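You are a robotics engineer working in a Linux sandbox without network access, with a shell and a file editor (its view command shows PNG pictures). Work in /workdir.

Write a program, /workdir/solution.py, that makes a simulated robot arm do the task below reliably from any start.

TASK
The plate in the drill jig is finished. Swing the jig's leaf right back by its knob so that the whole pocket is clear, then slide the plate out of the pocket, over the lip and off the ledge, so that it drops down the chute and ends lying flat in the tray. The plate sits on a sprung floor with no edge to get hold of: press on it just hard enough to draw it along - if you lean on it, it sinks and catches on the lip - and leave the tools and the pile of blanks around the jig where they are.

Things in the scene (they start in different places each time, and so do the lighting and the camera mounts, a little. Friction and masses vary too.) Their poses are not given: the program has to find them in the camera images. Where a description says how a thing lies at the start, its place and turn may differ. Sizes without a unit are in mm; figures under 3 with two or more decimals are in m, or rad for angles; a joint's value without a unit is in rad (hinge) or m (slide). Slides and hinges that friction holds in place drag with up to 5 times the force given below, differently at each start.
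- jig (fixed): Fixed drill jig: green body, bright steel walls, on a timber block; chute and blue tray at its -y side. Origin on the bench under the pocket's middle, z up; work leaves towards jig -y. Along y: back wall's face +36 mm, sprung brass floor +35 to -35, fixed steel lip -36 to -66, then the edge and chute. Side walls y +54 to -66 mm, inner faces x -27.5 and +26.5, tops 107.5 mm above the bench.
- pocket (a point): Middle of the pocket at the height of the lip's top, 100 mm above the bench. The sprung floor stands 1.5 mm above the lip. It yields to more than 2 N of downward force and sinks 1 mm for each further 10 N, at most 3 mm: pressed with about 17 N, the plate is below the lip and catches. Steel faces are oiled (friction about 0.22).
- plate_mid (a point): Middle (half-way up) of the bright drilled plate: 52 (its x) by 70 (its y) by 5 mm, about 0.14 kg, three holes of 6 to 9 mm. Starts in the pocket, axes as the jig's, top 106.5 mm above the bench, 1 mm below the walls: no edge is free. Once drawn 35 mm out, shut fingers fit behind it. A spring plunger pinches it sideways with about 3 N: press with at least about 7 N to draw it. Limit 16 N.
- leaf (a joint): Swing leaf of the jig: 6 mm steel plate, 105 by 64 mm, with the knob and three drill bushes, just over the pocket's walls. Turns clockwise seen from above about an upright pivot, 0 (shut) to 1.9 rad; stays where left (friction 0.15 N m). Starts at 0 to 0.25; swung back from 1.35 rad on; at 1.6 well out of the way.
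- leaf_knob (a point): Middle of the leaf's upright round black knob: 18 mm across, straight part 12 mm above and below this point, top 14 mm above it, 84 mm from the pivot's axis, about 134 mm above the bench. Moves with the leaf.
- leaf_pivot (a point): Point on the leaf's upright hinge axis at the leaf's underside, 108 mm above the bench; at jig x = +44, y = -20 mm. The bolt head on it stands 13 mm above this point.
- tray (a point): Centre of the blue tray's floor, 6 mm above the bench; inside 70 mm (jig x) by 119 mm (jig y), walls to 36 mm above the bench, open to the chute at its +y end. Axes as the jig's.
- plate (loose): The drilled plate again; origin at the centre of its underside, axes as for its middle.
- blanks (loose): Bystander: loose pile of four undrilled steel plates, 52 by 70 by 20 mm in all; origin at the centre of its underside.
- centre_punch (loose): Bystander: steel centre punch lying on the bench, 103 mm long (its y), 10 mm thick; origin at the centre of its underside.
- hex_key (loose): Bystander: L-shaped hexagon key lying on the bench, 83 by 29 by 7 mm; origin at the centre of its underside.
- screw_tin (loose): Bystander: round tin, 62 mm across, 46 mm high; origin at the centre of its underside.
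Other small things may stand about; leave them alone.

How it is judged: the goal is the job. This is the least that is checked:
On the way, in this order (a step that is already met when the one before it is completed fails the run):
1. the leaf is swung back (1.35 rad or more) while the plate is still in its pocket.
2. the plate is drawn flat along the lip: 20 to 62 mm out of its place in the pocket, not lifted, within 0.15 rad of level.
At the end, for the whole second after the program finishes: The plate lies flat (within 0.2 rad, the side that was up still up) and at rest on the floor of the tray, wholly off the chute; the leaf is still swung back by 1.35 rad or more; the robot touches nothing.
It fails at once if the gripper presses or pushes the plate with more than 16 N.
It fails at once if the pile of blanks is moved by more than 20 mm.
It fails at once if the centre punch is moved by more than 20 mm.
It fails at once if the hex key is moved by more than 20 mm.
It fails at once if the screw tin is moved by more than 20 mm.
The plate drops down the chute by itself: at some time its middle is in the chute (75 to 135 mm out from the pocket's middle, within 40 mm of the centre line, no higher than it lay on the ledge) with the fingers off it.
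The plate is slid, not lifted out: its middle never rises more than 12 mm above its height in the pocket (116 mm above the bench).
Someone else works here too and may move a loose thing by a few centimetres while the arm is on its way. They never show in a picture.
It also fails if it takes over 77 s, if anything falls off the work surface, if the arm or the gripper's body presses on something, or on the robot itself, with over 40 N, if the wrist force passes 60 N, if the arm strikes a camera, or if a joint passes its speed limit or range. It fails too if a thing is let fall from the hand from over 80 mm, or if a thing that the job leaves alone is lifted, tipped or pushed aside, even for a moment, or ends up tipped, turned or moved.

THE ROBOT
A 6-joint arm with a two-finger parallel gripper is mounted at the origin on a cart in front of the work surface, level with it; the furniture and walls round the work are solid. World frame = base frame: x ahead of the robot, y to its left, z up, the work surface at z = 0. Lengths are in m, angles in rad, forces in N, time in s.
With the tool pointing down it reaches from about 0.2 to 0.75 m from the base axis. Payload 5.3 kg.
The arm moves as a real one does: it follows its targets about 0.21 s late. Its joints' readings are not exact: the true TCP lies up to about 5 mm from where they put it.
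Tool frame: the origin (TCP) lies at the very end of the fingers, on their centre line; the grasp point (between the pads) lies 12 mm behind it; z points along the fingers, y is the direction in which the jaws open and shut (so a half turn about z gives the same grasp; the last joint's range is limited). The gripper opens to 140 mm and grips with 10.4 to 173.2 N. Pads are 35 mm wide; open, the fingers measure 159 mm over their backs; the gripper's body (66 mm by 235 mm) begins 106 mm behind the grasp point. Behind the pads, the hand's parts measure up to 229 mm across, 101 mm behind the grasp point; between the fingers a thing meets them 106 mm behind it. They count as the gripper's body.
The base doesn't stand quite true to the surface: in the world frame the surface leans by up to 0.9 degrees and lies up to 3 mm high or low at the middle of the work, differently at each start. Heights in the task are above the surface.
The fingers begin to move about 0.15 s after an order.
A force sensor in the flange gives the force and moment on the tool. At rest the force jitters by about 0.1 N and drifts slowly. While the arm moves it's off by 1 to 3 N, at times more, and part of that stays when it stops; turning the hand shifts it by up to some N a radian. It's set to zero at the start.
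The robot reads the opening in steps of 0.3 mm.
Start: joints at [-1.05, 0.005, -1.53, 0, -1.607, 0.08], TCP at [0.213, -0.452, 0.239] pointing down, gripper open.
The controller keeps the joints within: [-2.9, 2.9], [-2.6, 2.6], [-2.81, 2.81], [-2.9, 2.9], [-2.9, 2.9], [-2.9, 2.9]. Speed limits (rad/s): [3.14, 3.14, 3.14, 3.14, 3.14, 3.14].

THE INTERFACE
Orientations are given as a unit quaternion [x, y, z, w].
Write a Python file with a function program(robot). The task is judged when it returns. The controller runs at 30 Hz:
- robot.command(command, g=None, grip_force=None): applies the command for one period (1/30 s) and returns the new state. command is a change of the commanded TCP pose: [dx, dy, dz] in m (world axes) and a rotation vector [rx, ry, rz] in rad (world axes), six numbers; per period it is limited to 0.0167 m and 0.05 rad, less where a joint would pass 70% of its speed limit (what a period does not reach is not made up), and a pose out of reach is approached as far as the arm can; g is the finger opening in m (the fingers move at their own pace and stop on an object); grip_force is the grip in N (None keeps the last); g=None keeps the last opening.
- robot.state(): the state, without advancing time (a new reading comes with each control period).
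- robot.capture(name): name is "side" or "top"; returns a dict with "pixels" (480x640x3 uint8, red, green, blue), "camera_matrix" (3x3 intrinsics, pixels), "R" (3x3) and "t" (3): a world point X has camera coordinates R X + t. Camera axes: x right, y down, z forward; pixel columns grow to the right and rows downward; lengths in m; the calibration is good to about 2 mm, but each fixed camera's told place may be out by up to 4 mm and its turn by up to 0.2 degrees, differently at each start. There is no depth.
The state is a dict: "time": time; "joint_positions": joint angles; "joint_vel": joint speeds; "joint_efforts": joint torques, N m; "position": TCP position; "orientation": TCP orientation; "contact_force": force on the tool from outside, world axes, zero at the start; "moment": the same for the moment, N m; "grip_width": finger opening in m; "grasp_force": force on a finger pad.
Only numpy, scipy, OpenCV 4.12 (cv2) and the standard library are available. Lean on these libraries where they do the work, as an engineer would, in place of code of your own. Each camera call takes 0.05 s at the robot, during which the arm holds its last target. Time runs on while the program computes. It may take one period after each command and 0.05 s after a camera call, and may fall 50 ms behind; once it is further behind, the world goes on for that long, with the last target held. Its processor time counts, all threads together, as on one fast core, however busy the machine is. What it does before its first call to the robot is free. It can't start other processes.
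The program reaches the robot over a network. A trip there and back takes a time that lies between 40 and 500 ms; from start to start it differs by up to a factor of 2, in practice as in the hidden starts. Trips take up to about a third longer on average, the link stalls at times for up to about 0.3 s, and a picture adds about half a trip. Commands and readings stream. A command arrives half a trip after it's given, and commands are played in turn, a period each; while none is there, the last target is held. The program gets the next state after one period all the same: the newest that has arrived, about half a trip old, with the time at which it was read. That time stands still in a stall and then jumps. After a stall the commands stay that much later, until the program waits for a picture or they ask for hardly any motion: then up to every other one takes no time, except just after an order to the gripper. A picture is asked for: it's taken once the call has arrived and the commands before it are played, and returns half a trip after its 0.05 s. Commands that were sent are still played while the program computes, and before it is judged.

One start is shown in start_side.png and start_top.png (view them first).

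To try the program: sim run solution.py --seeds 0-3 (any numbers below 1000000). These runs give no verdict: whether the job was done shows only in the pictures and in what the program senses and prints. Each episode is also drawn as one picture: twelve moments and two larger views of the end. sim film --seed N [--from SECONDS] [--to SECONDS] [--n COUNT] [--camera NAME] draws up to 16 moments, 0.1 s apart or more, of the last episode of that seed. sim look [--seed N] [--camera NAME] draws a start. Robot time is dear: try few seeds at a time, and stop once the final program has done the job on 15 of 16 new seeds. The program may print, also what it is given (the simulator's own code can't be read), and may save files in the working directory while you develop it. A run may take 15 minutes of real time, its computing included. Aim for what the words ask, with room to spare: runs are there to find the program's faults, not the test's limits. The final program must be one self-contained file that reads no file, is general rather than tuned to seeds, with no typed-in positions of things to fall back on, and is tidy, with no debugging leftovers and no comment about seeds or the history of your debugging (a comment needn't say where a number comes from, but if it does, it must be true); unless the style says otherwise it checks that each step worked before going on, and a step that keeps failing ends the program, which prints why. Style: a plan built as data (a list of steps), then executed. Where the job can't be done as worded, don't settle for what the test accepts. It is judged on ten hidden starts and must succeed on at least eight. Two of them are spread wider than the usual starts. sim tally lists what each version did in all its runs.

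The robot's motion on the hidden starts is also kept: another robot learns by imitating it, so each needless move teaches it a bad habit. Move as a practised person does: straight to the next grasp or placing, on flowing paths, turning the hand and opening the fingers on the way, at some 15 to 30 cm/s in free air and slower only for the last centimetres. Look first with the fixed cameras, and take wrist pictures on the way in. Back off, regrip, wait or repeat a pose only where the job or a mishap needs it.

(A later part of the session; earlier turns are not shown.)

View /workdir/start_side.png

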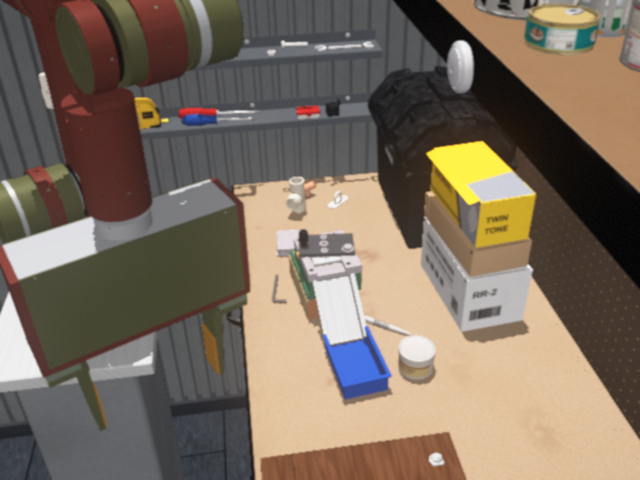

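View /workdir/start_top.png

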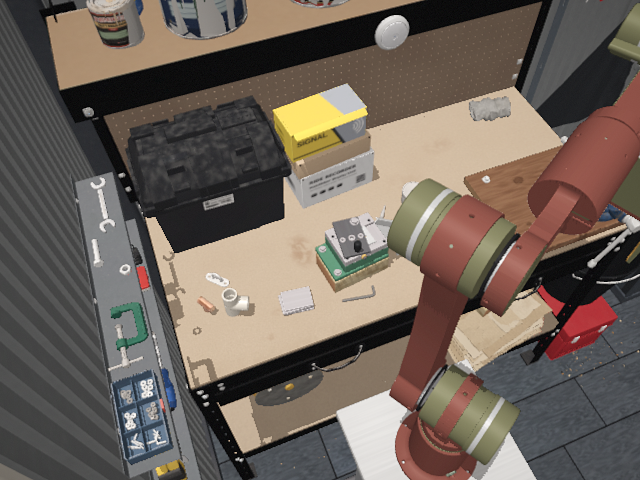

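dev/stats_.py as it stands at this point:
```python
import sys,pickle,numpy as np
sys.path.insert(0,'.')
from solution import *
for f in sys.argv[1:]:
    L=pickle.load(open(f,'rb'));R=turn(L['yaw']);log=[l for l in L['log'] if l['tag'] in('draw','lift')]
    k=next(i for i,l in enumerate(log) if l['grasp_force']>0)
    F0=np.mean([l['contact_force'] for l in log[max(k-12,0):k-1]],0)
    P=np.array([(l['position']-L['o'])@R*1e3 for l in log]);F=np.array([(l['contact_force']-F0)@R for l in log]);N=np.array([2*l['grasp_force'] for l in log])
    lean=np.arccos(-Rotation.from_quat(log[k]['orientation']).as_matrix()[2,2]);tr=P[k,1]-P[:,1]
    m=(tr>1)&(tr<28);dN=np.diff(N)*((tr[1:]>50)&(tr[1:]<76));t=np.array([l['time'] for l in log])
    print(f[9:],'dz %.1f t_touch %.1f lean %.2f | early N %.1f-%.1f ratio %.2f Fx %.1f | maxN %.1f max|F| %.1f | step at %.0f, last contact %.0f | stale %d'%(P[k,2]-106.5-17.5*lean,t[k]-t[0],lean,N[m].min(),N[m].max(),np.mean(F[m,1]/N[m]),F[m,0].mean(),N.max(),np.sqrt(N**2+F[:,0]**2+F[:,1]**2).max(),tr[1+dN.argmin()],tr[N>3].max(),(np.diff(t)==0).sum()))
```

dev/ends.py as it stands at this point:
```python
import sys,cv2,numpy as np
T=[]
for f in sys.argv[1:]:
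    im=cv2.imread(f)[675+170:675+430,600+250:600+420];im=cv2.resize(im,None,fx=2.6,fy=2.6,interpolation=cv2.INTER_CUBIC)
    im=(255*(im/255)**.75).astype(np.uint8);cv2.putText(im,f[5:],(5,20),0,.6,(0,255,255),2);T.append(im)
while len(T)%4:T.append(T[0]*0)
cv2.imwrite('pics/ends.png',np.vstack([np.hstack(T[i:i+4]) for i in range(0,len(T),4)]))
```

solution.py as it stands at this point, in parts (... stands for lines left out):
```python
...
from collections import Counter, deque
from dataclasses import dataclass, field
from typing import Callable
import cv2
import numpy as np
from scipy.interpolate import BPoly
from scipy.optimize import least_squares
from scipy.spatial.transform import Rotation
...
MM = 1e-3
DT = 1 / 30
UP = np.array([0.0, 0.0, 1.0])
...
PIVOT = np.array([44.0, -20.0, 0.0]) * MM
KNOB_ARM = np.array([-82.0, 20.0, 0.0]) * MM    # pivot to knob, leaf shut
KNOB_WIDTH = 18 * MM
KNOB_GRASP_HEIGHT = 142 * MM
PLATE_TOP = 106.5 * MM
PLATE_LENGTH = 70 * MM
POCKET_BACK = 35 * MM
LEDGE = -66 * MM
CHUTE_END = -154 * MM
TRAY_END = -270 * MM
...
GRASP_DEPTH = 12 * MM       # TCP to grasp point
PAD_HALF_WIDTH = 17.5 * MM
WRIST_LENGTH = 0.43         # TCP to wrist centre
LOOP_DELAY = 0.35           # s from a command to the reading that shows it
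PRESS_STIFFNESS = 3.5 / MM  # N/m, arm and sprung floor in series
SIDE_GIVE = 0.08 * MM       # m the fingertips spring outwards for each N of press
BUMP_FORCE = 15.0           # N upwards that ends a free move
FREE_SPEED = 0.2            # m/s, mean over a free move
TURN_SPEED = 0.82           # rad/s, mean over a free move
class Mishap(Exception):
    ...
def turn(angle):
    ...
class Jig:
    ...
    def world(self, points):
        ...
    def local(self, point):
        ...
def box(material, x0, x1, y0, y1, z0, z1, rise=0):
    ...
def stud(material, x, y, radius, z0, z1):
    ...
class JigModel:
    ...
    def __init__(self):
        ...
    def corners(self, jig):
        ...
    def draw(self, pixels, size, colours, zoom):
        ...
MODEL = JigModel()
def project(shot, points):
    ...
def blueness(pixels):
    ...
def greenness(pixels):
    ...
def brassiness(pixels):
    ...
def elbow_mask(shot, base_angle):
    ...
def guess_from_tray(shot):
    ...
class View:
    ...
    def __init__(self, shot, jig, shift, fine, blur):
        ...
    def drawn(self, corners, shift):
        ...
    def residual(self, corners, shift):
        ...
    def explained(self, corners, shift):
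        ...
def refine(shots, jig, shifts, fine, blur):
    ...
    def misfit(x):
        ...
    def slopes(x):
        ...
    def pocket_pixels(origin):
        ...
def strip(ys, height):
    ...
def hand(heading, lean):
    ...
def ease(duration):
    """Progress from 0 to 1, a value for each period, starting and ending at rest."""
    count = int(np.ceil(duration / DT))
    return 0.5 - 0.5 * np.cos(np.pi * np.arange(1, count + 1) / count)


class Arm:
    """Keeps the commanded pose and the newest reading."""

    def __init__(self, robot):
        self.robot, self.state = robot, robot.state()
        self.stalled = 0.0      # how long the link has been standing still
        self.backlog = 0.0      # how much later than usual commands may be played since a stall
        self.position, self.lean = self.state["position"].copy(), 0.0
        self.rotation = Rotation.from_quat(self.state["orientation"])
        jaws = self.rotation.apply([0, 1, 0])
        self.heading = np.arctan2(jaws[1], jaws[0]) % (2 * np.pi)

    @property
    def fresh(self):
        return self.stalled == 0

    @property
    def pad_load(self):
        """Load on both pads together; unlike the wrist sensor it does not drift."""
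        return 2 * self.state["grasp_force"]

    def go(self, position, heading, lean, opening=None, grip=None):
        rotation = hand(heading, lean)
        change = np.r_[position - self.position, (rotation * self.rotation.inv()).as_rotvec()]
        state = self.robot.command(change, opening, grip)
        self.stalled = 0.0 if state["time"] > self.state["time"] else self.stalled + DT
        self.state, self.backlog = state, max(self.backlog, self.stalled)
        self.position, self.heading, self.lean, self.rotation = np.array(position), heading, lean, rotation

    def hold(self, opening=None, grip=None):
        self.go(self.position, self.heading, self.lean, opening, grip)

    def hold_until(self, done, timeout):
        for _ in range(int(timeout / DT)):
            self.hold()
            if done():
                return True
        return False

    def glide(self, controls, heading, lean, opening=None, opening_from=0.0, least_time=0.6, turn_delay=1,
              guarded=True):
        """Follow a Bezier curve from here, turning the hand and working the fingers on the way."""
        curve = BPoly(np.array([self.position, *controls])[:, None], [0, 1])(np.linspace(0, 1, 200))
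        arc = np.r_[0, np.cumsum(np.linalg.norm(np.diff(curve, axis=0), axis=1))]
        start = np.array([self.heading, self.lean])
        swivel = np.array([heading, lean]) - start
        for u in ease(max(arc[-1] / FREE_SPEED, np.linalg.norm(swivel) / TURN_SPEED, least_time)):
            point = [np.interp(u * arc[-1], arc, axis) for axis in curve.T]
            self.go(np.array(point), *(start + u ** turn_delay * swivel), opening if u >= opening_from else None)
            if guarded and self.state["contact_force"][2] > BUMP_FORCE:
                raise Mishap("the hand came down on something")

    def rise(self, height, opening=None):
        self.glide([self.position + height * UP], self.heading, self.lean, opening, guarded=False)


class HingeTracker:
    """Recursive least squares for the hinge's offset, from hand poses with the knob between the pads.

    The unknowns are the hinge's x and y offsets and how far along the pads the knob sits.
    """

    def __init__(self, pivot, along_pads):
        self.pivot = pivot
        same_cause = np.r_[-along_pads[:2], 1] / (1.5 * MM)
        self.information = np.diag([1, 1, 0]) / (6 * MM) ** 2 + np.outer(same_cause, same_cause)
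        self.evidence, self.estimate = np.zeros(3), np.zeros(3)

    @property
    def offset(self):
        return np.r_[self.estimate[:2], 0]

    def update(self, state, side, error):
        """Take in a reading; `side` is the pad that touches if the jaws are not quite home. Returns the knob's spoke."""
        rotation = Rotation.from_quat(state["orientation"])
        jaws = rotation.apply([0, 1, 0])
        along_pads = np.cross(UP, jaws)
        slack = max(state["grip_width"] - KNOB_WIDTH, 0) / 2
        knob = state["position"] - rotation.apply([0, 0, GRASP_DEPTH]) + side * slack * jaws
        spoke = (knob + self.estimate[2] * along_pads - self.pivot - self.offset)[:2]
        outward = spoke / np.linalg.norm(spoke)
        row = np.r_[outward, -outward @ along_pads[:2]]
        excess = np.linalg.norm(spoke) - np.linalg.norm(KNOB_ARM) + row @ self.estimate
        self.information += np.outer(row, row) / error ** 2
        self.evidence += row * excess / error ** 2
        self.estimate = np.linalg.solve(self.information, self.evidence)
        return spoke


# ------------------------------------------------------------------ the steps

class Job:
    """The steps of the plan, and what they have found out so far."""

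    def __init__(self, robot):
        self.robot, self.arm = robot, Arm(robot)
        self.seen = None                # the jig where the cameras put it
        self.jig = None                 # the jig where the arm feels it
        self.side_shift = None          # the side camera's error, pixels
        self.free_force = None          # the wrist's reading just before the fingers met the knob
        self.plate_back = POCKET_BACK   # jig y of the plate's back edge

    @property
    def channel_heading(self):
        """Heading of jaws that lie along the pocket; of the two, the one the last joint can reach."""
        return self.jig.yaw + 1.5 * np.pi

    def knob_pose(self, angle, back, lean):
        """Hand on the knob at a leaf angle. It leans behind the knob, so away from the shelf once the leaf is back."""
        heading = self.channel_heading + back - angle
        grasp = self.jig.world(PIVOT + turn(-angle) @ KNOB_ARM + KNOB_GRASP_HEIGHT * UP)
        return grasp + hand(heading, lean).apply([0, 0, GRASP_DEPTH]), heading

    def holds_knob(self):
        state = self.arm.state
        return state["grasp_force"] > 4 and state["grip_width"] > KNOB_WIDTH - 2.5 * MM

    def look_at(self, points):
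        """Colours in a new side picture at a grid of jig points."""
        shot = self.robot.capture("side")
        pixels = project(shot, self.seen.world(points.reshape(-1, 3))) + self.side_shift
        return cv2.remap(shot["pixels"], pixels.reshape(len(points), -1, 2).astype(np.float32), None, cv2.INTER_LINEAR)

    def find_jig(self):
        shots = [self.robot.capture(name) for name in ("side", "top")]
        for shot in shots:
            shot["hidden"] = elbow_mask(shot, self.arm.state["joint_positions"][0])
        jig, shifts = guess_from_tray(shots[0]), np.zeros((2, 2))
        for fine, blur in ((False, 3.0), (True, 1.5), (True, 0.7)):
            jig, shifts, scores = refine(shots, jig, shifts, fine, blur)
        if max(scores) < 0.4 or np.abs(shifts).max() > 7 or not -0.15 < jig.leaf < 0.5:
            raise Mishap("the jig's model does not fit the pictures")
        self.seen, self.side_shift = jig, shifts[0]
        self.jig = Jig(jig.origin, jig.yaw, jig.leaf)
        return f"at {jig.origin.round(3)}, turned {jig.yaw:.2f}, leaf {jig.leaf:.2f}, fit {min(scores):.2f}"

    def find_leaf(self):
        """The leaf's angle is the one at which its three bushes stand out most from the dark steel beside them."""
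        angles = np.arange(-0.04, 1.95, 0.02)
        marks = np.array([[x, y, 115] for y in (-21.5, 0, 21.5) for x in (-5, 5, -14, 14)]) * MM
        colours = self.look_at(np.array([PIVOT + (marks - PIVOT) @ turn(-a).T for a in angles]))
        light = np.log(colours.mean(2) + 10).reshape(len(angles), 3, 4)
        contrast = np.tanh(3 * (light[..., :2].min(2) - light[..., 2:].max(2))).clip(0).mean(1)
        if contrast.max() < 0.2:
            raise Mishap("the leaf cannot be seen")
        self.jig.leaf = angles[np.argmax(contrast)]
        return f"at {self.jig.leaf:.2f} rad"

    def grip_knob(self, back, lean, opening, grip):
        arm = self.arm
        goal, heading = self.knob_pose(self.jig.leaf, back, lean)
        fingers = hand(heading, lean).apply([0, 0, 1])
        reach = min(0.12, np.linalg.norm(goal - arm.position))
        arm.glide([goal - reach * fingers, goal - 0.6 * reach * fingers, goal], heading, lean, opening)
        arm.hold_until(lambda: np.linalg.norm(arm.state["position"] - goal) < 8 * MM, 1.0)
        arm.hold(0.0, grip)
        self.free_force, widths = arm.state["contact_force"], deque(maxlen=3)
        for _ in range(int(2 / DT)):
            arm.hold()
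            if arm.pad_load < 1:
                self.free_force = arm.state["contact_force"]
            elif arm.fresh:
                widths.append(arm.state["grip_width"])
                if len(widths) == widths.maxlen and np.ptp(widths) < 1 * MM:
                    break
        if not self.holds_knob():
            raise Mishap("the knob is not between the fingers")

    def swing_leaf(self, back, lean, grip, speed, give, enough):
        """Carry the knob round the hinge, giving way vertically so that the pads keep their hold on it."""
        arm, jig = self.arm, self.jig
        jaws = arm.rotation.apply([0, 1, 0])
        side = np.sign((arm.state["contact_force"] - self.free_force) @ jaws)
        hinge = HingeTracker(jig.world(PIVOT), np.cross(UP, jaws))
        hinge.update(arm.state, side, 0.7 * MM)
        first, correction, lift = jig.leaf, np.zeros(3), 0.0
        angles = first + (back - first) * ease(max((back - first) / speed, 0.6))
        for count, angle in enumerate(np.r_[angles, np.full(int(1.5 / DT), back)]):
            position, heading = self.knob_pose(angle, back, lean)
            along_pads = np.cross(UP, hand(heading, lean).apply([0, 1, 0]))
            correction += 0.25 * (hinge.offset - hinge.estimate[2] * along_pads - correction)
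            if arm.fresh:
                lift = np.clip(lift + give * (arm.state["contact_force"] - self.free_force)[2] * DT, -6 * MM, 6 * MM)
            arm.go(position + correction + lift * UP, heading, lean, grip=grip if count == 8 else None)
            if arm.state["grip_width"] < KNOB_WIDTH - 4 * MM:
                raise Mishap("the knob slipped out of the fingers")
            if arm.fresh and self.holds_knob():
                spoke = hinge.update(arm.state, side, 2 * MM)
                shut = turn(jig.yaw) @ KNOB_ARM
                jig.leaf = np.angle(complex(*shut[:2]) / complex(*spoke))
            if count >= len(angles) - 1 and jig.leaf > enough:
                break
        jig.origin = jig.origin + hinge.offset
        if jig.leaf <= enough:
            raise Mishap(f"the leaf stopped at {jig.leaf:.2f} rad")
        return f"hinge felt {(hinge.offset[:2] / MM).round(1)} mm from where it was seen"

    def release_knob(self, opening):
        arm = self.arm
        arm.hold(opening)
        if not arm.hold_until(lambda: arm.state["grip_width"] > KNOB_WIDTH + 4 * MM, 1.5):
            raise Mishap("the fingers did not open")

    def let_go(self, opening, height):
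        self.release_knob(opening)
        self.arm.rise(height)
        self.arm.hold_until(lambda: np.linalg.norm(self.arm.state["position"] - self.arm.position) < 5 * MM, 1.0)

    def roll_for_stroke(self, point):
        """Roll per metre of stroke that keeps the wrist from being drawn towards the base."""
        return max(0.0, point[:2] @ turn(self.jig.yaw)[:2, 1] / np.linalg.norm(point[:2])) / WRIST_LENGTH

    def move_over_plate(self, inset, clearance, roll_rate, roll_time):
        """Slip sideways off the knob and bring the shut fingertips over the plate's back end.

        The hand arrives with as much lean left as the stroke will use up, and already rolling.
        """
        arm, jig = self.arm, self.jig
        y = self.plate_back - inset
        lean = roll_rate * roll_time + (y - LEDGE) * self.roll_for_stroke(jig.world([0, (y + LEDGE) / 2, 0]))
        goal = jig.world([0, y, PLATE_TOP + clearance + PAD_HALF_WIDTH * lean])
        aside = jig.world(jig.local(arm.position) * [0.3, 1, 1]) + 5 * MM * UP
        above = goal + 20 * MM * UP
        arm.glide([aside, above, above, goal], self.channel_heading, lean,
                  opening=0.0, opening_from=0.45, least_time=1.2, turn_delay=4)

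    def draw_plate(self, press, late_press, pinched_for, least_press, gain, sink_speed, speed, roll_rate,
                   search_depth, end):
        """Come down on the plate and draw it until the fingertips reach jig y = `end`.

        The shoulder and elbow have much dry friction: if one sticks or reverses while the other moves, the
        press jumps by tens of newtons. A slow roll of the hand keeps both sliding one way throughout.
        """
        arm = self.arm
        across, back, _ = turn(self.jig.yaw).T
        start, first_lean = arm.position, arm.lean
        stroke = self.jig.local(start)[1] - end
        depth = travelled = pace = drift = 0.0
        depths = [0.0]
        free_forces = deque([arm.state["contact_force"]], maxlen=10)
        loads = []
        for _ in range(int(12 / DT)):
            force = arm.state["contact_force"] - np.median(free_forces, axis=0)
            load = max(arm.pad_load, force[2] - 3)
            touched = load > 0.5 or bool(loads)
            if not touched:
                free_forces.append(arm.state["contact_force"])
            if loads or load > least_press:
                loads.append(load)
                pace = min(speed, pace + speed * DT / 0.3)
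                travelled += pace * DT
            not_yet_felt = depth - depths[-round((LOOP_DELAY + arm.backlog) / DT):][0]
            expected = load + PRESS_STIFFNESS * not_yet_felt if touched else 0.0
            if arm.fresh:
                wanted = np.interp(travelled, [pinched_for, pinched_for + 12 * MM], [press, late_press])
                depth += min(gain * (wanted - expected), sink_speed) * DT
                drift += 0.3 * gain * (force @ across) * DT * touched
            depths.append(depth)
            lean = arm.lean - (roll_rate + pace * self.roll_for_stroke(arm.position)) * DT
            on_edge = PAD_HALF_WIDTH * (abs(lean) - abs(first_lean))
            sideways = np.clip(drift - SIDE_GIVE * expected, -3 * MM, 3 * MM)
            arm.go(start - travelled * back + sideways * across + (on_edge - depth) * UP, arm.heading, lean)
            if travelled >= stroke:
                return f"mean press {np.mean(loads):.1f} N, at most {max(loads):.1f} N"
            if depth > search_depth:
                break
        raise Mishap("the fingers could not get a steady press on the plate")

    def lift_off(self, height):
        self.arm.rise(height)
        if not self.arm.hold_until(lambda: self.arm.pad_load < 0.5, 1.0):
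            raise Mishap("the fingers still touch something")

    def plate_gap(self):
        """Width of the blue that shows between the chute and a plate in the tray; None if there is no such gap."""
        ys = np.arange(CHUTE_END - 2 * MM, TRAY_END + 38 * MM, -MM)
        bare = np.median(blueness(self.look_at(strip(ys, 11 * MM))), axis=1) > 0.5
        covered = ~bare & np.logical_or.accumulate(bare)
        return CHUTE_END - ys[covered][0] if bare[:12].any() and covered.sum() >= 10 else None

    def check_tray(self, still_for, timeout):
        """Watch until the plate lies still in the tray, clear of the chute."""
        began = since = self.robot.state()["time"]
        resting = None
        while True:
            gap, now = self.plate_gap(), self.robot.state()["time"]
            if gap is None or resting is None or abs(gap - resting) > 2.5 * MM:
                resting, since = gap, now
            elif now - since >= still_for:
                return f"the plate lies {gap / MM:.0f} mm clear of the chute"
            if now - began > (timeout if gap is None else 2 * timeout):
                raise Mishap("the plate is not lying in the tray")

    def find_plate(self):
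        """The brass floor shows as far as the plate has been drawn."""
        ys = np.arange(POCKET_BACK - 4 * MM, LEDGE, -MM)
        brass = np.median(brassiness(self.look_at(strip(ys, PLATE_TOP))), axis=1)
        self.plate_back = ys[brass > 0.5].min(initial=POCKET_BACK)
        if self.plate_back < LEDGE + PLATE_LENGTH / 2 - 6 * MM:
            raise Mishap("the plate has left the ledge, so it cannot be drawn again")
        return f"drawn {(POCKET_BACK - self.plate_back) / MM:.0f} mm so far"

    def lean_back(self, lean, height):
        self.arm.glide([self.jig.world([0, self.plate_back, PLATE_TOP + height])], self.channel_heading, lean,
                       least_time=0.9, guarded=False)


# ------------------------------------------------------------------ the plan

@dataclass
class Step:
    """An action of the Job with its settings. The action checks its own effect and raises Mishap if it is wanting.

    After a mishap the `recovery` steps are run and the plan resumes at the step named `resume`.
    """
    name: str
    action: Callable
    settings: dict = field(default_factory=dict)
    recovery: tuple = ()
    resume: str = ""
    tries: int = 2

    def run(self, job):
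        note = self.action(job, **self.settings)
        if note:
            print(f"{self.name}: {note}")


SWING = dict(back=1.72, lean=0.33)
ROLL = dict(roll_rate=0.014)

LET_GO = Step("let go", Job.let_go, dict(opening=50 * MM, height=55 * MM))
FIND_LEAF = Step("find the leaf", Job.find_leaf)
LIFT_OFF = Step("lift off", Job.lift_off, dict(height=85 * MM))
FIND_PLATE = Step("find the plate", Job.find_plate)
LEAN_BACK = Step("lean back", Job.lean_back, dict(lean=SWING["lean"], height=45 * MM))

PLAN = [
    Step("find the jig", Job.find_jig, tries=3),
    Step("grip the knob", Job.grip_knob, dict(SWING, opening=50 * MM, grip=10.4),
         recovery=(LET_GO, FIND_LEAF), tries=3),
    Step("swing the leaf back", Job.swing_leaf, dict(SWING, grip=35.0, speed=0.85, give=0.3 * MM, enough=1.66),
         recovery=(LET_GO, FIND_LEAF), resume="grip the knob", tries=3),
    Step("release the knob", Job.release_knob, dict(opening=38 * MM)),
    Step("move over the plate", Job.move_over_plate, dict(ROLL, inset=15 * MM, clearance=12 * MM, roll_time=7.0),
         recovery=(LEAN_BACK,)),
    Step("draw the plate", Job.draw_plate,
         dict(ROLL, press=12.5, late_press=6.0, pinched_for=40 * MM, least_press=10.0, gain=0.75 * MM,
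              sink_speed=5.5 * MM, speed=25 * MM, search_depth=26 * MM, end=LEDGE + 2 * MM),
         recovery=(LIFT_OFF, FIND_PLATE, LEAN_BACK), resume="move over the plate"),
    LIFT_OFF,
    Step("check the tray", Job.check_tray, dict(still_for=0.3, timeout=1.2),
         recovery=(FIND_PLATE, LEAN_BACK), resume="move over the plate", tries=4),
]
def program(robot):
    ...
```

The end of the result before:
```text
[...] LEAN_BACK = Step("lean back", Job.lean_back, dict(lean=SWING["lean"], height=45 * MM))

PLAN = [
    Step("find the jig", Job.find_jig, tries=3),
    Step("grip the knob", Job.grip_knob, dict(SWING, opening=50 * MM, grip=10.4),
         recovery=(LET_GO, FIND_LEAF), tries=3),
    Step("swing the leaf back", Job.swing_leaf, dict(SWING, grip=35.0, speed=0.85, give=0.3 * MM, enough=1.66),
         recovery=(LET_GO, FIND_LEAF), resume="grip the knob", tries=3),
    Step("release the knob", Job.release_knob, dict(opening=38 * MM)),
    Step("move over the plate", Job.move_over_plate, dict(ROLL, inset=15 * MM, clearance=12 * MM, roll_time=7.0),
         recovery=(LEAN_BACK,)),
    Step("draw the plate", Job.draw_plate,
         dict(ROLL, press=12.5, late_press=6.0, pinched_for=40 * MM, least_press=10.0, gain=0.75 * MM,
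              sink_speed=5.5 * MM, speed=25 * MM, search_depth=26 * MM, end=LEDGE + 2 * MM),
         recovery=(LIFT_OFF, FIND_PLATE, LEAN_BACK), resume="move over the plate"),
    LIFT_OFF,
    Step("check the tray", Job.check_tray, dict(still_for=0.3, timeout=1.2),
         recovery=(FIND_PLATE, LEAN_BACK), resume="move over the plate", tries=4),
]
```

```bash
cd /workdir; python3 - <<'E'
s=open('solution.py').read()
def rep(a,b):
    global s
    assert s.count(a)==1,a
    s=s.replace(a,b)
rep("def rise(self, height, opening=None)","def rise(self, height)")
rep("self.heading, self.lean, opening, guarded=False","self.heading, self.lean, guarded=False")
rep('"""Take in a reading; `side` is the pad that touches if the jaws are not quite home. Returns the knob\'s spoke."""','"""Take in a reading and return the vector from hinge to knob.\n\n        `side` says which pad touches the knob if the jaws are not quite home.\n        """')
rep('''        """Follow a Bezier curve from here, turning the hand and working the fingers on the way."""''','''        """Follow a Bezier curve from here, turning the hand and working the fingers on the way.

        A `turn_delay` above 1 puts more of the turn late in the move.
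        """''')
rep('''A slow roll of the hand keeps both sliding one way throughout.
''','''A slow roll of the hand keeps both sliding one way throughout.
        The press is eased once the plate is past the plunger, so that it steps gently down onto the lip.
''')
open('solution.py','w').write(s)
E
cat solution.py - dev/wrap.py > dev/stall.py <<'E'
_d=PLAN[5].action
def stalled(job,**k):
    real=job.arm.robot;q=deque();st=dict(left=0,n=0,last=None,i=0)
    class L:
        def command(s,c,g=None,f=None):
            q.append((c,g,f));st['i']+=1;p=job.jig.local(job.arm.position)
            if st['n']==0 and st['i']>=30:st.update(left=9,n=1)
            if st['n']==1 and p[1]<.0:st.update(left=9,n=2)
            if st['left']:
                st['left']-=1;real.command(np.zeros(6));return st['last']
            if len(q)>10:
                a=q.popleft();b=q.popleft();q.appendleft((a[0]+b[0],None,None))
            st['last']=real.command(*q.popleft());return st['last']
    job.arm.robot=L();return _d(job,**k)
PLAN[5].action=stalled
E
rm data/log_*; sim run dev/stall.py --seeds 20,28 | grep -v drawn; python3 dev/stats_.py data/log_* 2>/dev/null; python3 dev/pl.py data/log_450_103.pkl draw,lift
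```

View /workdir/pics/plot.png

```text
seed 20: ran (17.3 s, 0.31 s of it while the program computed)
  peaks (forces smoothed over 0.04 s; joint_speed as a share of its limit): {'wrist_N': 21.34, 'joint_speed': 0.55}
  printed:
    find the jig: at [ 0.451 -0.096 -0.   ], turned 0.02, leaf 0.11, fit 0.61
    swing the leaf back: hinge felt [2.  3.7] mm from where it was seen
    draw the plate: mean press 11.4 N, at most 14.0 N
    check the tray: the plate lies 35 mm clear of the chute
    done
    data/log_450_103.pkl
seed 28: ran (16.92 s, 0.23 s of it while the program computed)
  peaks (forces smoothed over 0.04 s; joint_speed as a share of its limit): {'wrist_N': 22.8, 'joint_speed': 0.58}
  printed:
    find the jig: at [ 0.513  0.127 -0.   ], turned -0.20, leaf 0.18, fit 0.82
    swing the leaf back: hinge felt [ 3.9 -2.3] mm from where it was seen
    draw the plate: mean press 10.0 N, at most 12.1 N
    check the tray: the plate lies 39 mm clear of the chute
    done
    data/log_513_327.pkl
2 run
450_103.pkl dz 3.7 t_touch 2.4 lean 0.07 | early N 11.7-14.0 ratio 0.35 Fx -2.8 | maxN 14.0 max|F| 15.2 | step at 72, last contact 80 | stale 19
513_327.pkl dz 5.4 t_touch 2.1 lean 0.16 | early N 9.0-11.7 ratio 0.36 Fx -0.4 | maxN 12.1 max|F| 12.4 | step at 72, last contact 81 | stale 18
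```

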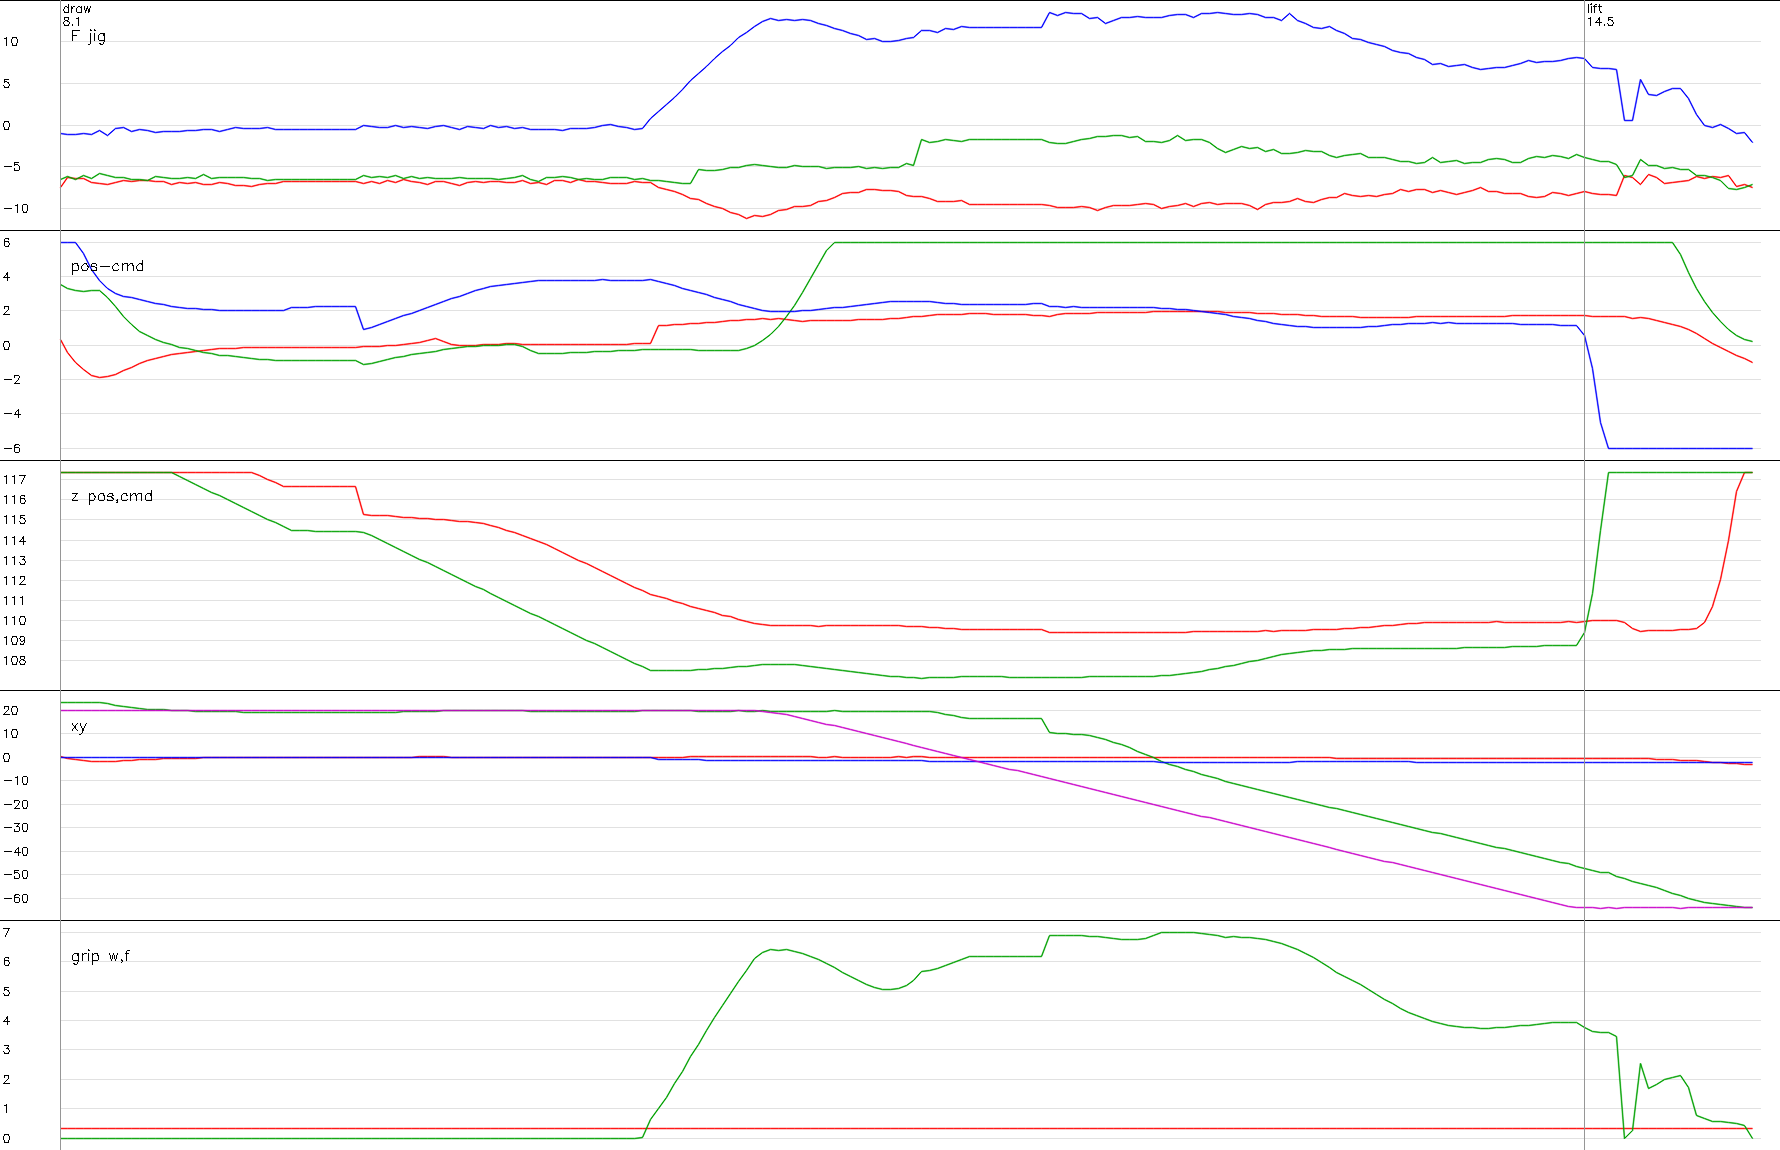

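```bash
cd /workdir; python3 - <<'E'
s=open('solution.py').read()
def rep(a,b):
    global s
    assert s.count(a)==1,a
    s=s.replace(a,b)
rep("""def draw_plate(self, press, late_press, pinched_for, least_press, gain, sink_speed, speed, roll_rate,
                   search_depth, end):""","""def draw_plate(self, first_press, repeat_press, late_press, pinched_for, least_press, gain, sink_speed, speed,
                   roll_rate, search_depth, end):""")
rep("""        across, back, _ = turn""","""        press = repeat_press if self.drawn_before else first_press
        self.drawn_before = True
        across, back, _ = turn""")
rep("""# jig y of the plate's back edge
""","""# jig y of the plate's back edge
        self.drawn_before = False
""")
rep("""press=12.5, late_press=6.0, pinched_for=40 * MM, least_press=10.0, gain=0.75 * MM,
              sink_speed""","""first_press=12.2, repeat_press=13.2, late_press=6.0, pinched_for=40 * MM, least_press=10.0,
              gain=0.75 * MM, sink_speed""")
open('solution.py','w').write(s)
E
awk 'length>120{print FILENAME": "FNR}' solution.py; sim run solution.py --seeds 100-107 > /tmp/r1; grep -v drawn, /tmp/r1; python3 dev/ends.py $(grep -o 'pics/film.*png' /tmp/r1)
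```

View /workdir/pics/ends.png

```text
seed 100: ran (17.17 s, 0.33 s of it while the program computed)
  peaks (forces smoothed over 0.04 s; joint_speed as a share of its limit): {'wrist_N': 23.34, 'joint_speed': 0.59}
  printed:
    find the jig: at [ 0.51  -0.013 -0.   ], turned -0.20, leaf 0.05, fit 0.76
    swing the leaf back: hinge felt [7.8 6.5] mm from where it was seen
    draw the plate: mean press 10.0 N, at most 12.1 N
    check the tray: the plate lies 32 mm clear of the chute
    done
seed 101: ran (17.99 s, 0.39 s of it while the program computed)
  peaks (forces smoothed over 0.04 s; joint_speed as a share of its limit): {'wrist_N': 12.83, 'joint_speed': 0.55}
  printed:
    find the jig: at [ 0.48  -0.054 -0.001], turned 0.04, leaf 0.05, fit 0.83
    swing the leaf back: hinge felt [ 3.2 -0.6] mm from where it was seen
    draw the plate: mean press 10.5 N, at most 12.3 N
    check the tray: the plate lies 36 mm clear of the chute
    done
seed 102: ran (17.99 s, 0.39 s of it while the program computed)
  peaks (forces smoothed over 0.04 s; joint_speed as a share of its limit): {'wrist_N': 18.18, 'joint_speed': 0.58}
  printed:
    find the jig: at [ 0.48  -0.025 -0.002], turned -0.09, leaf 0.06, fit 0.59
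    swing the leaf back: hinge felt [3.6 3.5] mm from where it was seen
    draw the plate: mean press 9.6 N, at most 11.3 N
    check the tray: the plate lies 17 mm clear of the chute
    done
seed 103: ran (17.82 s, 0.33 s of it while the program computed)
  peaks (forces smoothed over 0.04 s; joint_speed as a share of its limit): {'wrist_N': 18.11, 'joint_speed': 0.52}
  printed:
    find the jig: at [ 0.483 -0.072 -0.   ], turned 0.15, leaf 0.11, fit 0.83
    swing the leaf back: hinge felt [ 7.2 -7.9] mm from where it was seen
    draw the plate: mean press 10.2 N, at most 12.9 N
    check the tray: the plate lies 35 mm clear of the chute
    done
seed 104: ran (16.72 s, 0.29 s of it while the program computed)
  peaks (forces smoothed over 0.04 s; joint_speed as a share of its limit): {'wrist_N': 22.75, 'joint_speed': 0.6}
  printed:
    find the jig: at [ 0.474  0.019 -0.001], turned -0.17, leaf 0.19, fit 0.82
    swing the leaf back: hinge felt [8.5 0.9] mm from where it was seen
    draw the plate: mean press 9.6 N, at most 11.6 N
    check the tray: the plate lies 37 mm clear of the chute
    done
seed 105: ran (17.22 s, 0.37 s of it while the program computed)
  peaks (forces smoothed over 0.04 s; joint_speed as a share of its limit): {'wrist_N': 12.78, 'joint_speed': 0.58}
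  printed:
    find the jig: at [ 0.471  0.064 -0.001], turned -0.00, leaf 0.07, fit 0.82
    swing the leaf back: hinge felt [2.  0.4] mm from where it was seen
    draw the plate: mean press 10.4 N, at most 11.9 N
    check the tray: the plate lies 36 mm clear of the chute
    done
seed 106: ran (18.37 s, 0.3 s of it while the program computed)
  peaks (forces smoothed over 0.04 s; joint_speed as a share of its limit): {'wrist_N': 26.13, 'joint_speed': 0.55}
  printed:
    find the jig: at [ 0.522 -0.047 -0.001], turned -0.01, leaf 0.00, fit 0.56
    swing the leaf back: hinge felt [5.1 3.6] mm from where it was seen
    draw the plate: mean press 9.8 N, at most 11.4 N
    check the tray: the plate lies 34 mm clear of the chute
    done
seed 107: ran (17.2 s, 0.37 s of it while the program computed)
  peaks (forces smoothed over 0.04 s; joint_speed as a share of its limit): {'wrist_N': 24.34, 'joint_speed': 0.57}
  printed:
    find the jig: at [ 0.457 -0.013  0.   ], turned 0.10, leaf 0.20, fit 0.79
    swing the leaf back: hinge felt [6.5 3.8] mm from where it was seen
    draw the plate: mean press 10.1 N, at most 12.2 N
    check the tray: the plate lies 34 mm clear of the chute
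    done
8 run
```

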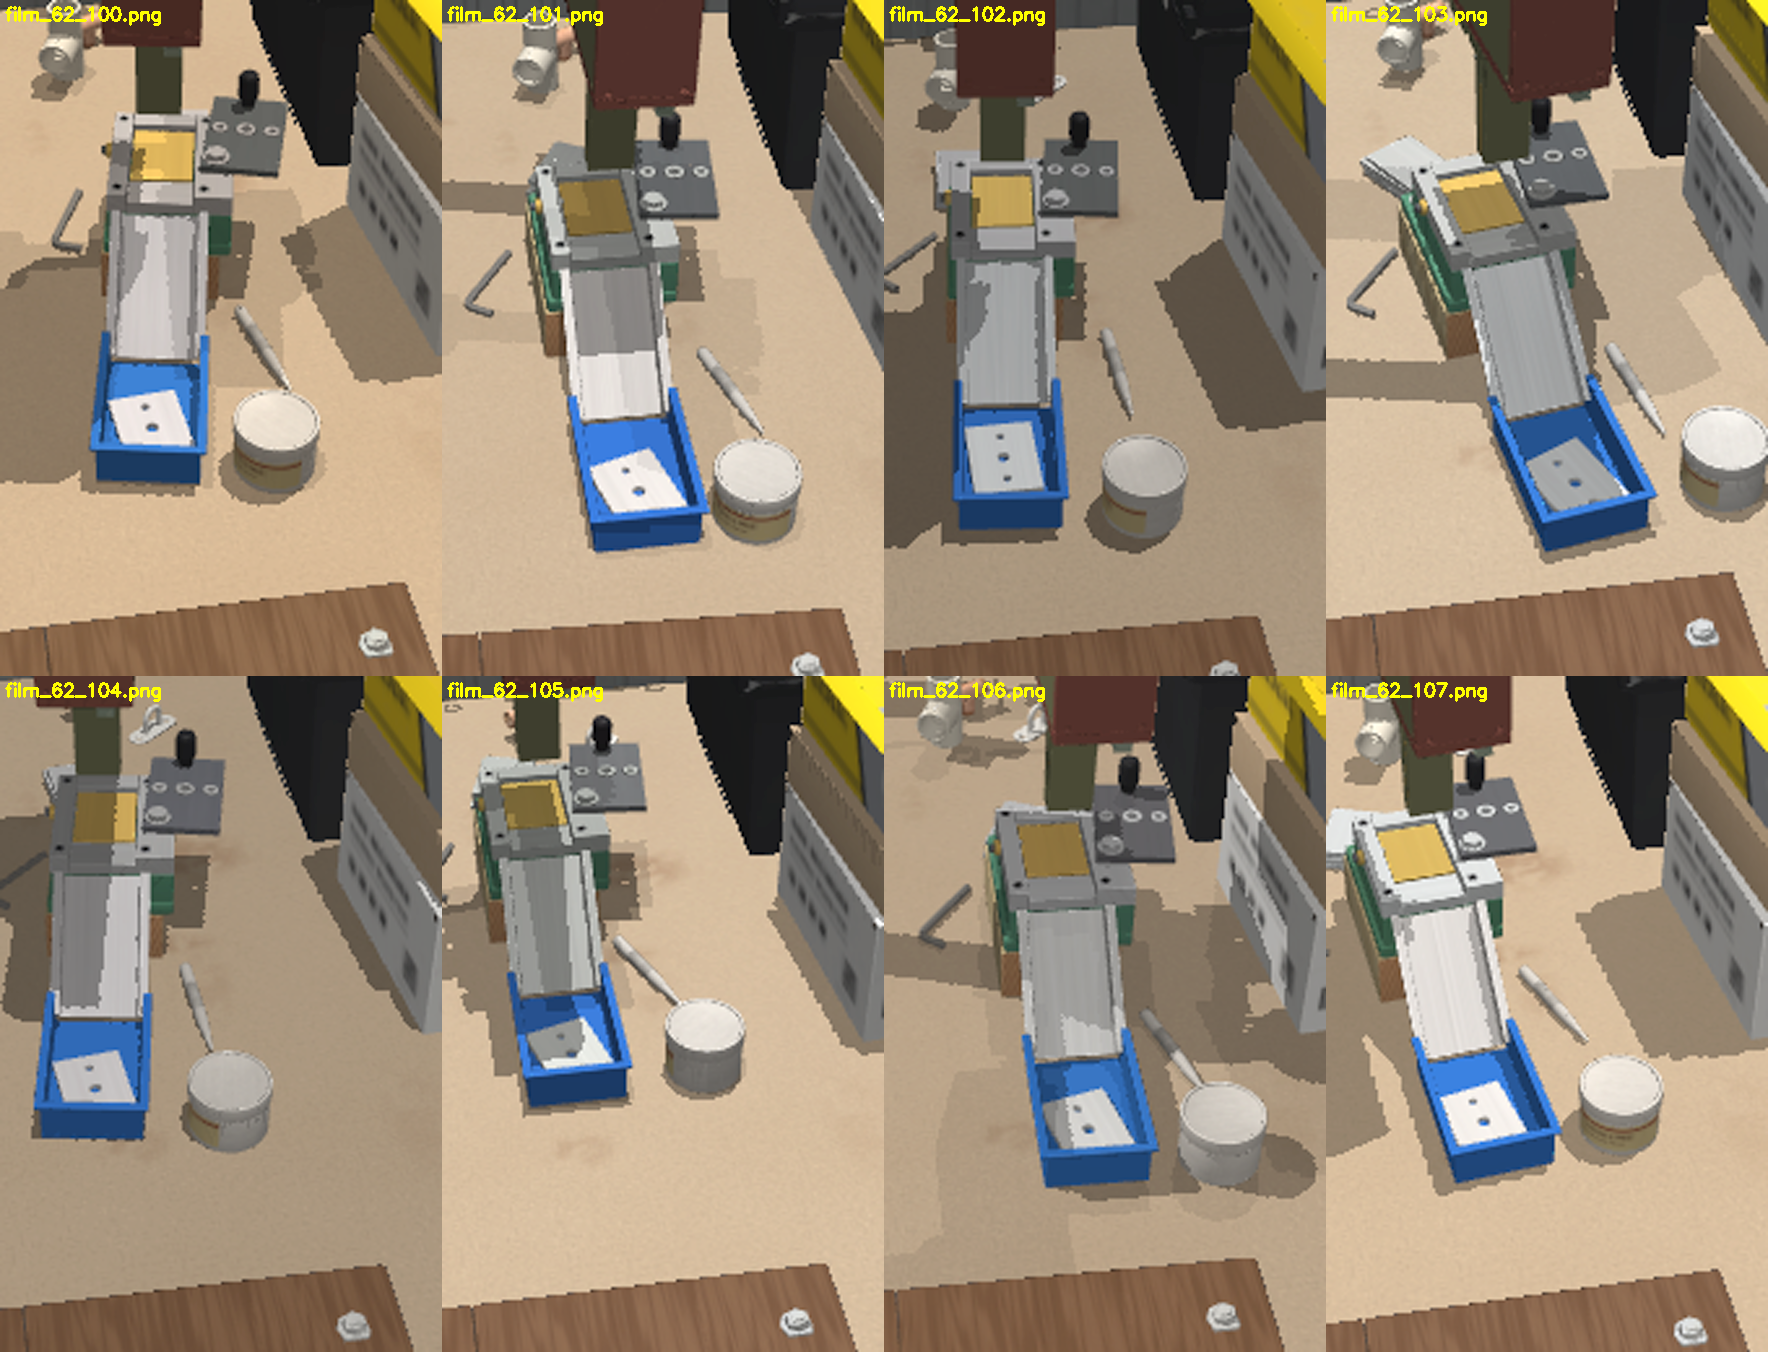

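```bash
cd /workdir; sim run solution.py --seeds 108-115 > /tmp/r2; grep -v drawn, /tmp/r2; python3 dev/ends.py $(grep -o 'pics/film.*png' /tmp/r2); sim tally | tail -20
```

View /workdir/pics/ends.png

```text
seed 108: ran (16.67 s, 0.29 s of it while the program computed)
  peaks (forces smoothed over 0.04 s; joint_speed as a share of its limit): {'wrist_N': 19.11, 'joint_speed': 0.55}
  printed:
    find the jig: at [ 0.518 -0.065  0.001], turned -0.06, leaf 0.14, fit 0.76
    swing the leaf back: hinge felt [ 0.4 -0.3] mm from where it was seen
    draw the plate: mean press 9.6 N, at most 11.6 N
    check the tray: the plate lies 40 mm clear of the chute
    done
seed 109: ran (17.04 s, 0.35 s of it while the program computed)
  peaks (forces smoothed over 0.04 s; joint_speed as a share of its limit): {'wrist_N': 13.6, 'joint_speed': 0.56}
  printed:
    find the jig: at [ 0.516 -0.025  0.002], turned -0.07, leaf 0.24, fit 0.82
    swing the leaf back: hinge felt [3.8 2.6] mm from where it was seen
    draw the plate: mean press 10.7 N, at most 12.9 N
    check the tray: the plate lies 38 mm clear of the chute
    done
seed 110: ran (17.0 s, 0.35 s of it while the program computed)
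  peaks (forces smoothed over 0.04 s; joint_speed as a share of its limit): {'wrist_N': 18.62, 'joint_speed': 0.56}
  printed:
    find the jig: at [ 0.467 -0.051 -0.001], turned 0.00, leaf 0.09, fit 0.66
    swing the leaf back: hinge felt [5.4 2. ] mm from where it was seen
    draw the plate: mean press 9.8 N, at most 11.7 N
    check the tray: the plate lies 37 mm clear of the chute
    done
seed 111: ran (17.55 s, 0.42 s of it while the program computed)
  peaks (forces smoothed over 0.04 s; joint_speed as a share of its limit): {'wrist_N': 18.65, 'joint_speed': 0.53}
  printed:
    find the jig: at [ 0.474 -0.094  0.001], turned 0.08, leaf 0.06, fit 0.82
    swing the leaf back: hinge felt [2.  0.6] mm from where it was seen
    draw the plate: mean press 10.6 N, at most 12.8 N
    check the tray: the plate lies 26 mm clear of the chute
    done
seed 112: ran (17.27 s, 0.33 s of it while the program computed)
  peaks (forces smoothed over 0.04 s; joint_speed as a share of its limit): {'wrist_N': 23.6, 'joint_speed': 0.6}
  printed:
    find the jig: at [ 0.465  0.025 -0.002], turned -0.20, leaf 0.17, fit 0.75
    swing the leaf back: hinge felt [3.  0.5] mm from where it was seen
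    draw the plate: mean press 10.2 N, at most 12.4 N
    check the tray: the plate lies 30 mm clear of the chute
    done
seed 113: ran (17.19 s, 0.35 s of it while the program computed)
  peaks (forces smoothed over 0.04 s; joint_speed as a share of its limit): {'wrist_N': 16.36, 'joint_speed': 0.58}
  printed:
    find the jig: at [0.47  0.044 0.   ], turned 0.05, leaf 0.17, fit 0.85
    swing the leaf back: hinge felt [3.9 0.6] mm from where it was seen
    draw the plate: mean press 9.8 N, at most 11.7 N
    check the tray: the plate lies 38 mm clear of the chute
    done
seed 114: ran (18.1 s, 0.36 s of it while the program computed)
  peaks (forces smoothed over 0.04 s; joint_speed as a share of its limit): {'wrist_N': 22.7, 'joint_speed': 0.52}
  printed:
    find the jig: at [ 0.5   -0.091  0.001], turned 0.09, leaf 0.03, fit 0.80
    swing the leaf back: hinge felt [5.4 0.3] mm from where it was seen
    draw the plate: mean press 10.5 N, at most 13.0 N
    check the tray: the plate lies 30 mm clear of the chute
    done
seed 115: ran (17.62 s, 0.41 s of it while the program computed)
  peaks (forces smoothed over 0.04 s; joint_speed as a share of its limit): {'wrist_N': 18.97, 'joint_speed': 0.55}
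  printed:
    find the jig: at [ 0.469 -0.046 -0.   ], turned 0.14, leaf 0.11, fit 0.83
    swing the leaf back: hinge felt [2.9 3.2] mm from where it was seen
    draw the plate: mean press 10.1 N, at most 12.3 N
    check the tray: the plate lies 38 mm clear of the chute
    done
8 run
versions 1-2: 9 runs
version 3, dev/exp.py: 1 runs, on seeds 0; peak wrist force 35 N, highest fall 18 mm, largest shift of a thing to be left alone 0 mm
version 4, dev/logged.py: 2 runs, on seeds 0-1; peak wrist force 21 N, highest fall 20 mm, largest shift of a thing to be left alone 0 mm
version 5, dev/logged.py: 1 runs, on seeds 0; peak wrist force 22 N, highest fall 14 mm, largest shift of a thing to be left alone 0 mm
version 6, dev/logged.py: 3 runs, on seeds 0,2-3; peak wrist force 22 N, highest fall 16 mm, largest shift of a thing to be left alone 0 mm
version 7, dev/grab.py: 24 runs, on seeds 20-43; peak wrist force 0 N, highest fall 0 mm, largest shift of a thing to be left alone 0 mm
version 8, dev/logged.py: 6 runs, on seeds 20,24,28,33,37,42; peak wrist force 22 N, highest fall 20 mm, largest shift of a thing to be left alone 0 mm
version 9, dev/logged.py: 1 runs, on seeds 28; peak wrist force 22 N, highest fall 16 mm, largest shift of a thing to be left alone 0 mm
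version 10, dev/faulty.py: 1 runs, on seeds 0; peak wrist force 35 N, highest fall 0 mm, largest shift of a thing to be left alone 0 mm
version 11, dev/faulty.py: 1 runs, on seeds 0; peak wrist force 24 N, highest fall 14 mm, largest shift of a thing to be left alone 0 mm
version 12, dev/logged.py: 3 runs, on seeds 20,24,33; peak wrist force 22 N, highest fall 16 mm, largest shift of a thing to be left alone 0 mm
version 13, dev/stall.py: 2 runs, on seeds 20,28; peak wrist force 23 N, highest fall 14 mm, largest shift of a thing to be left alone 0 mm
version 14, solution.py as it stands: 16 runs, on seeds 100-115; peak wrist force 26 N, highest fall 19 mm, largest shift of a thing to be left alone 0 mm
```

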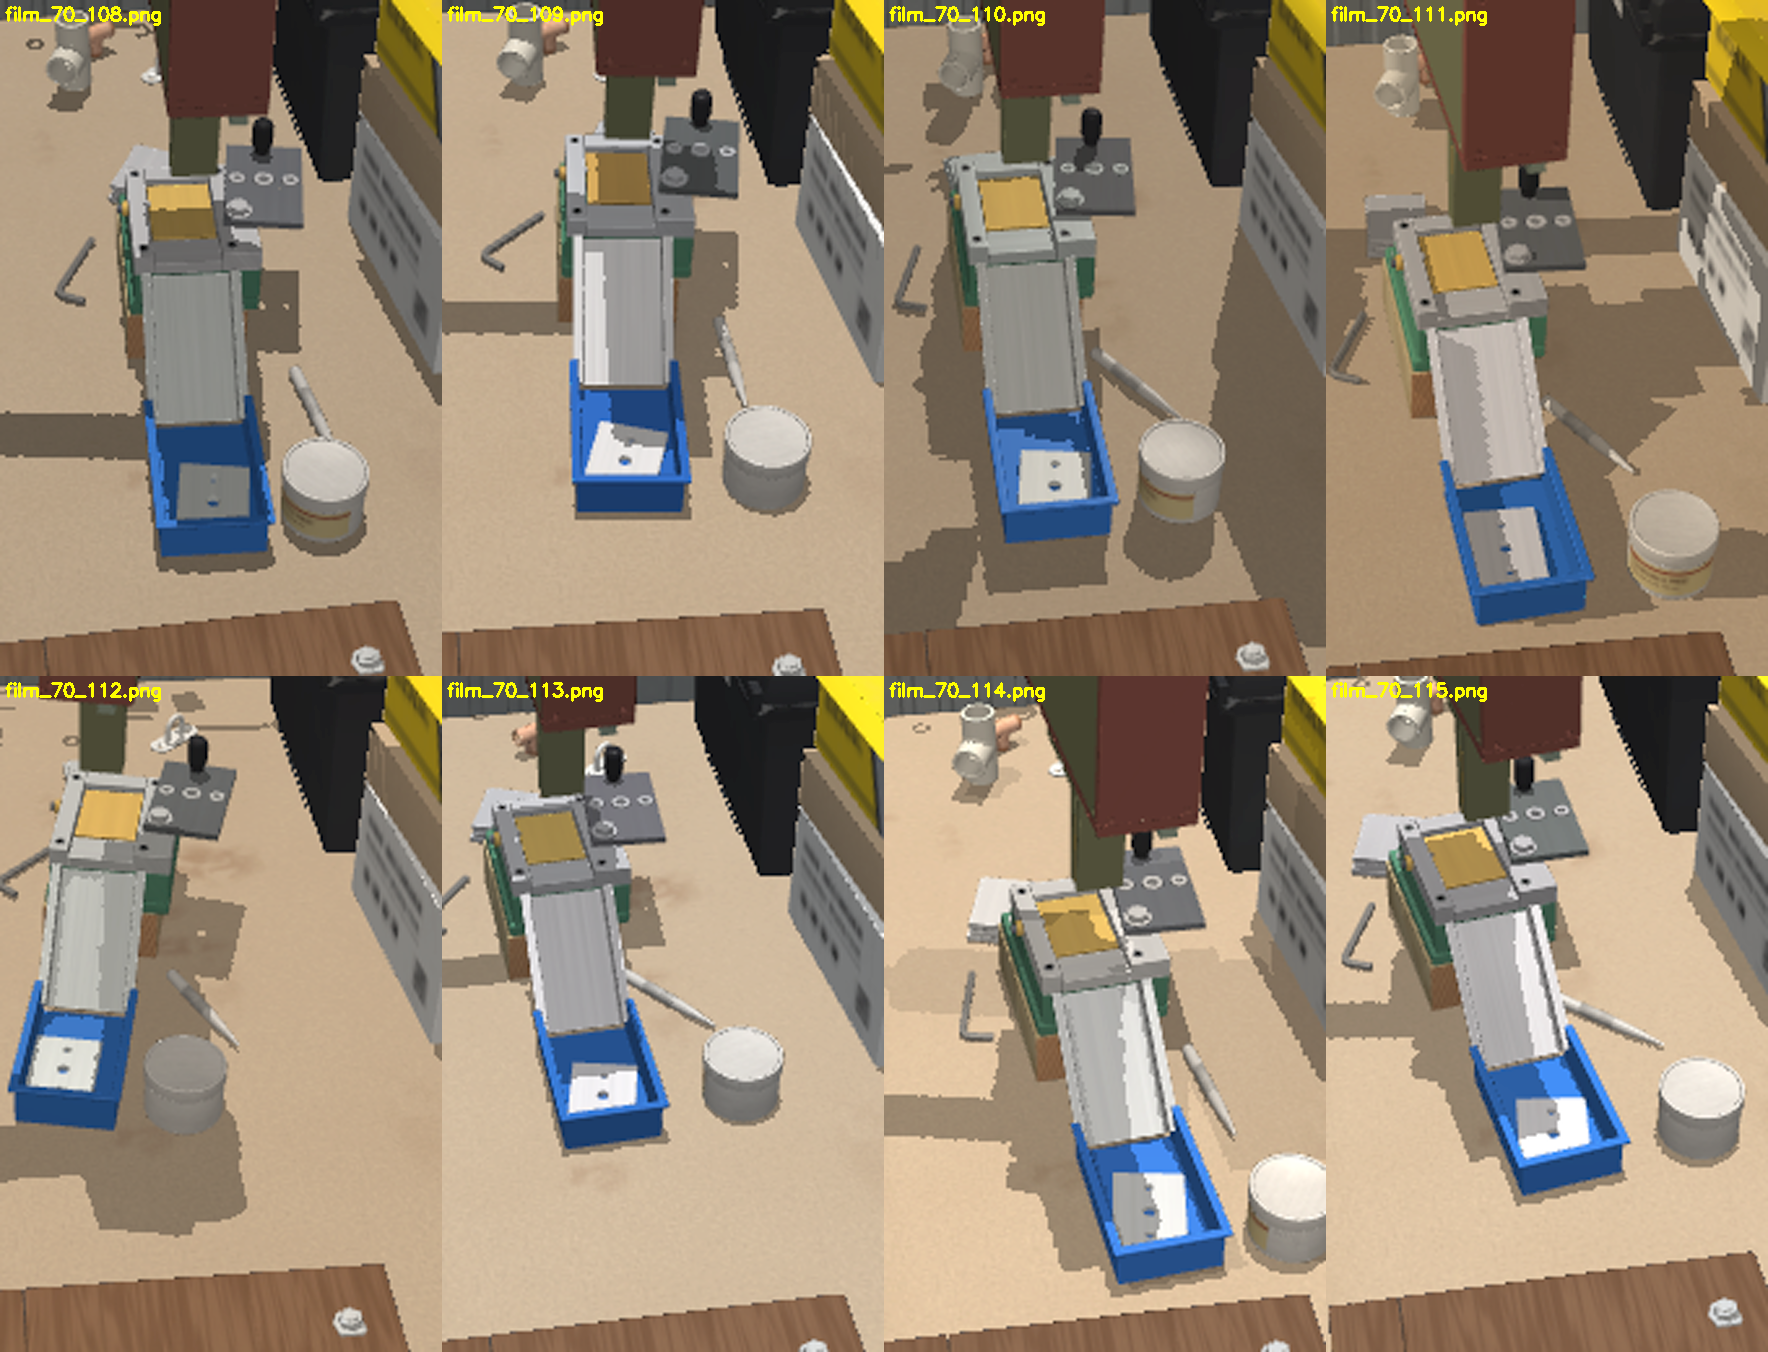

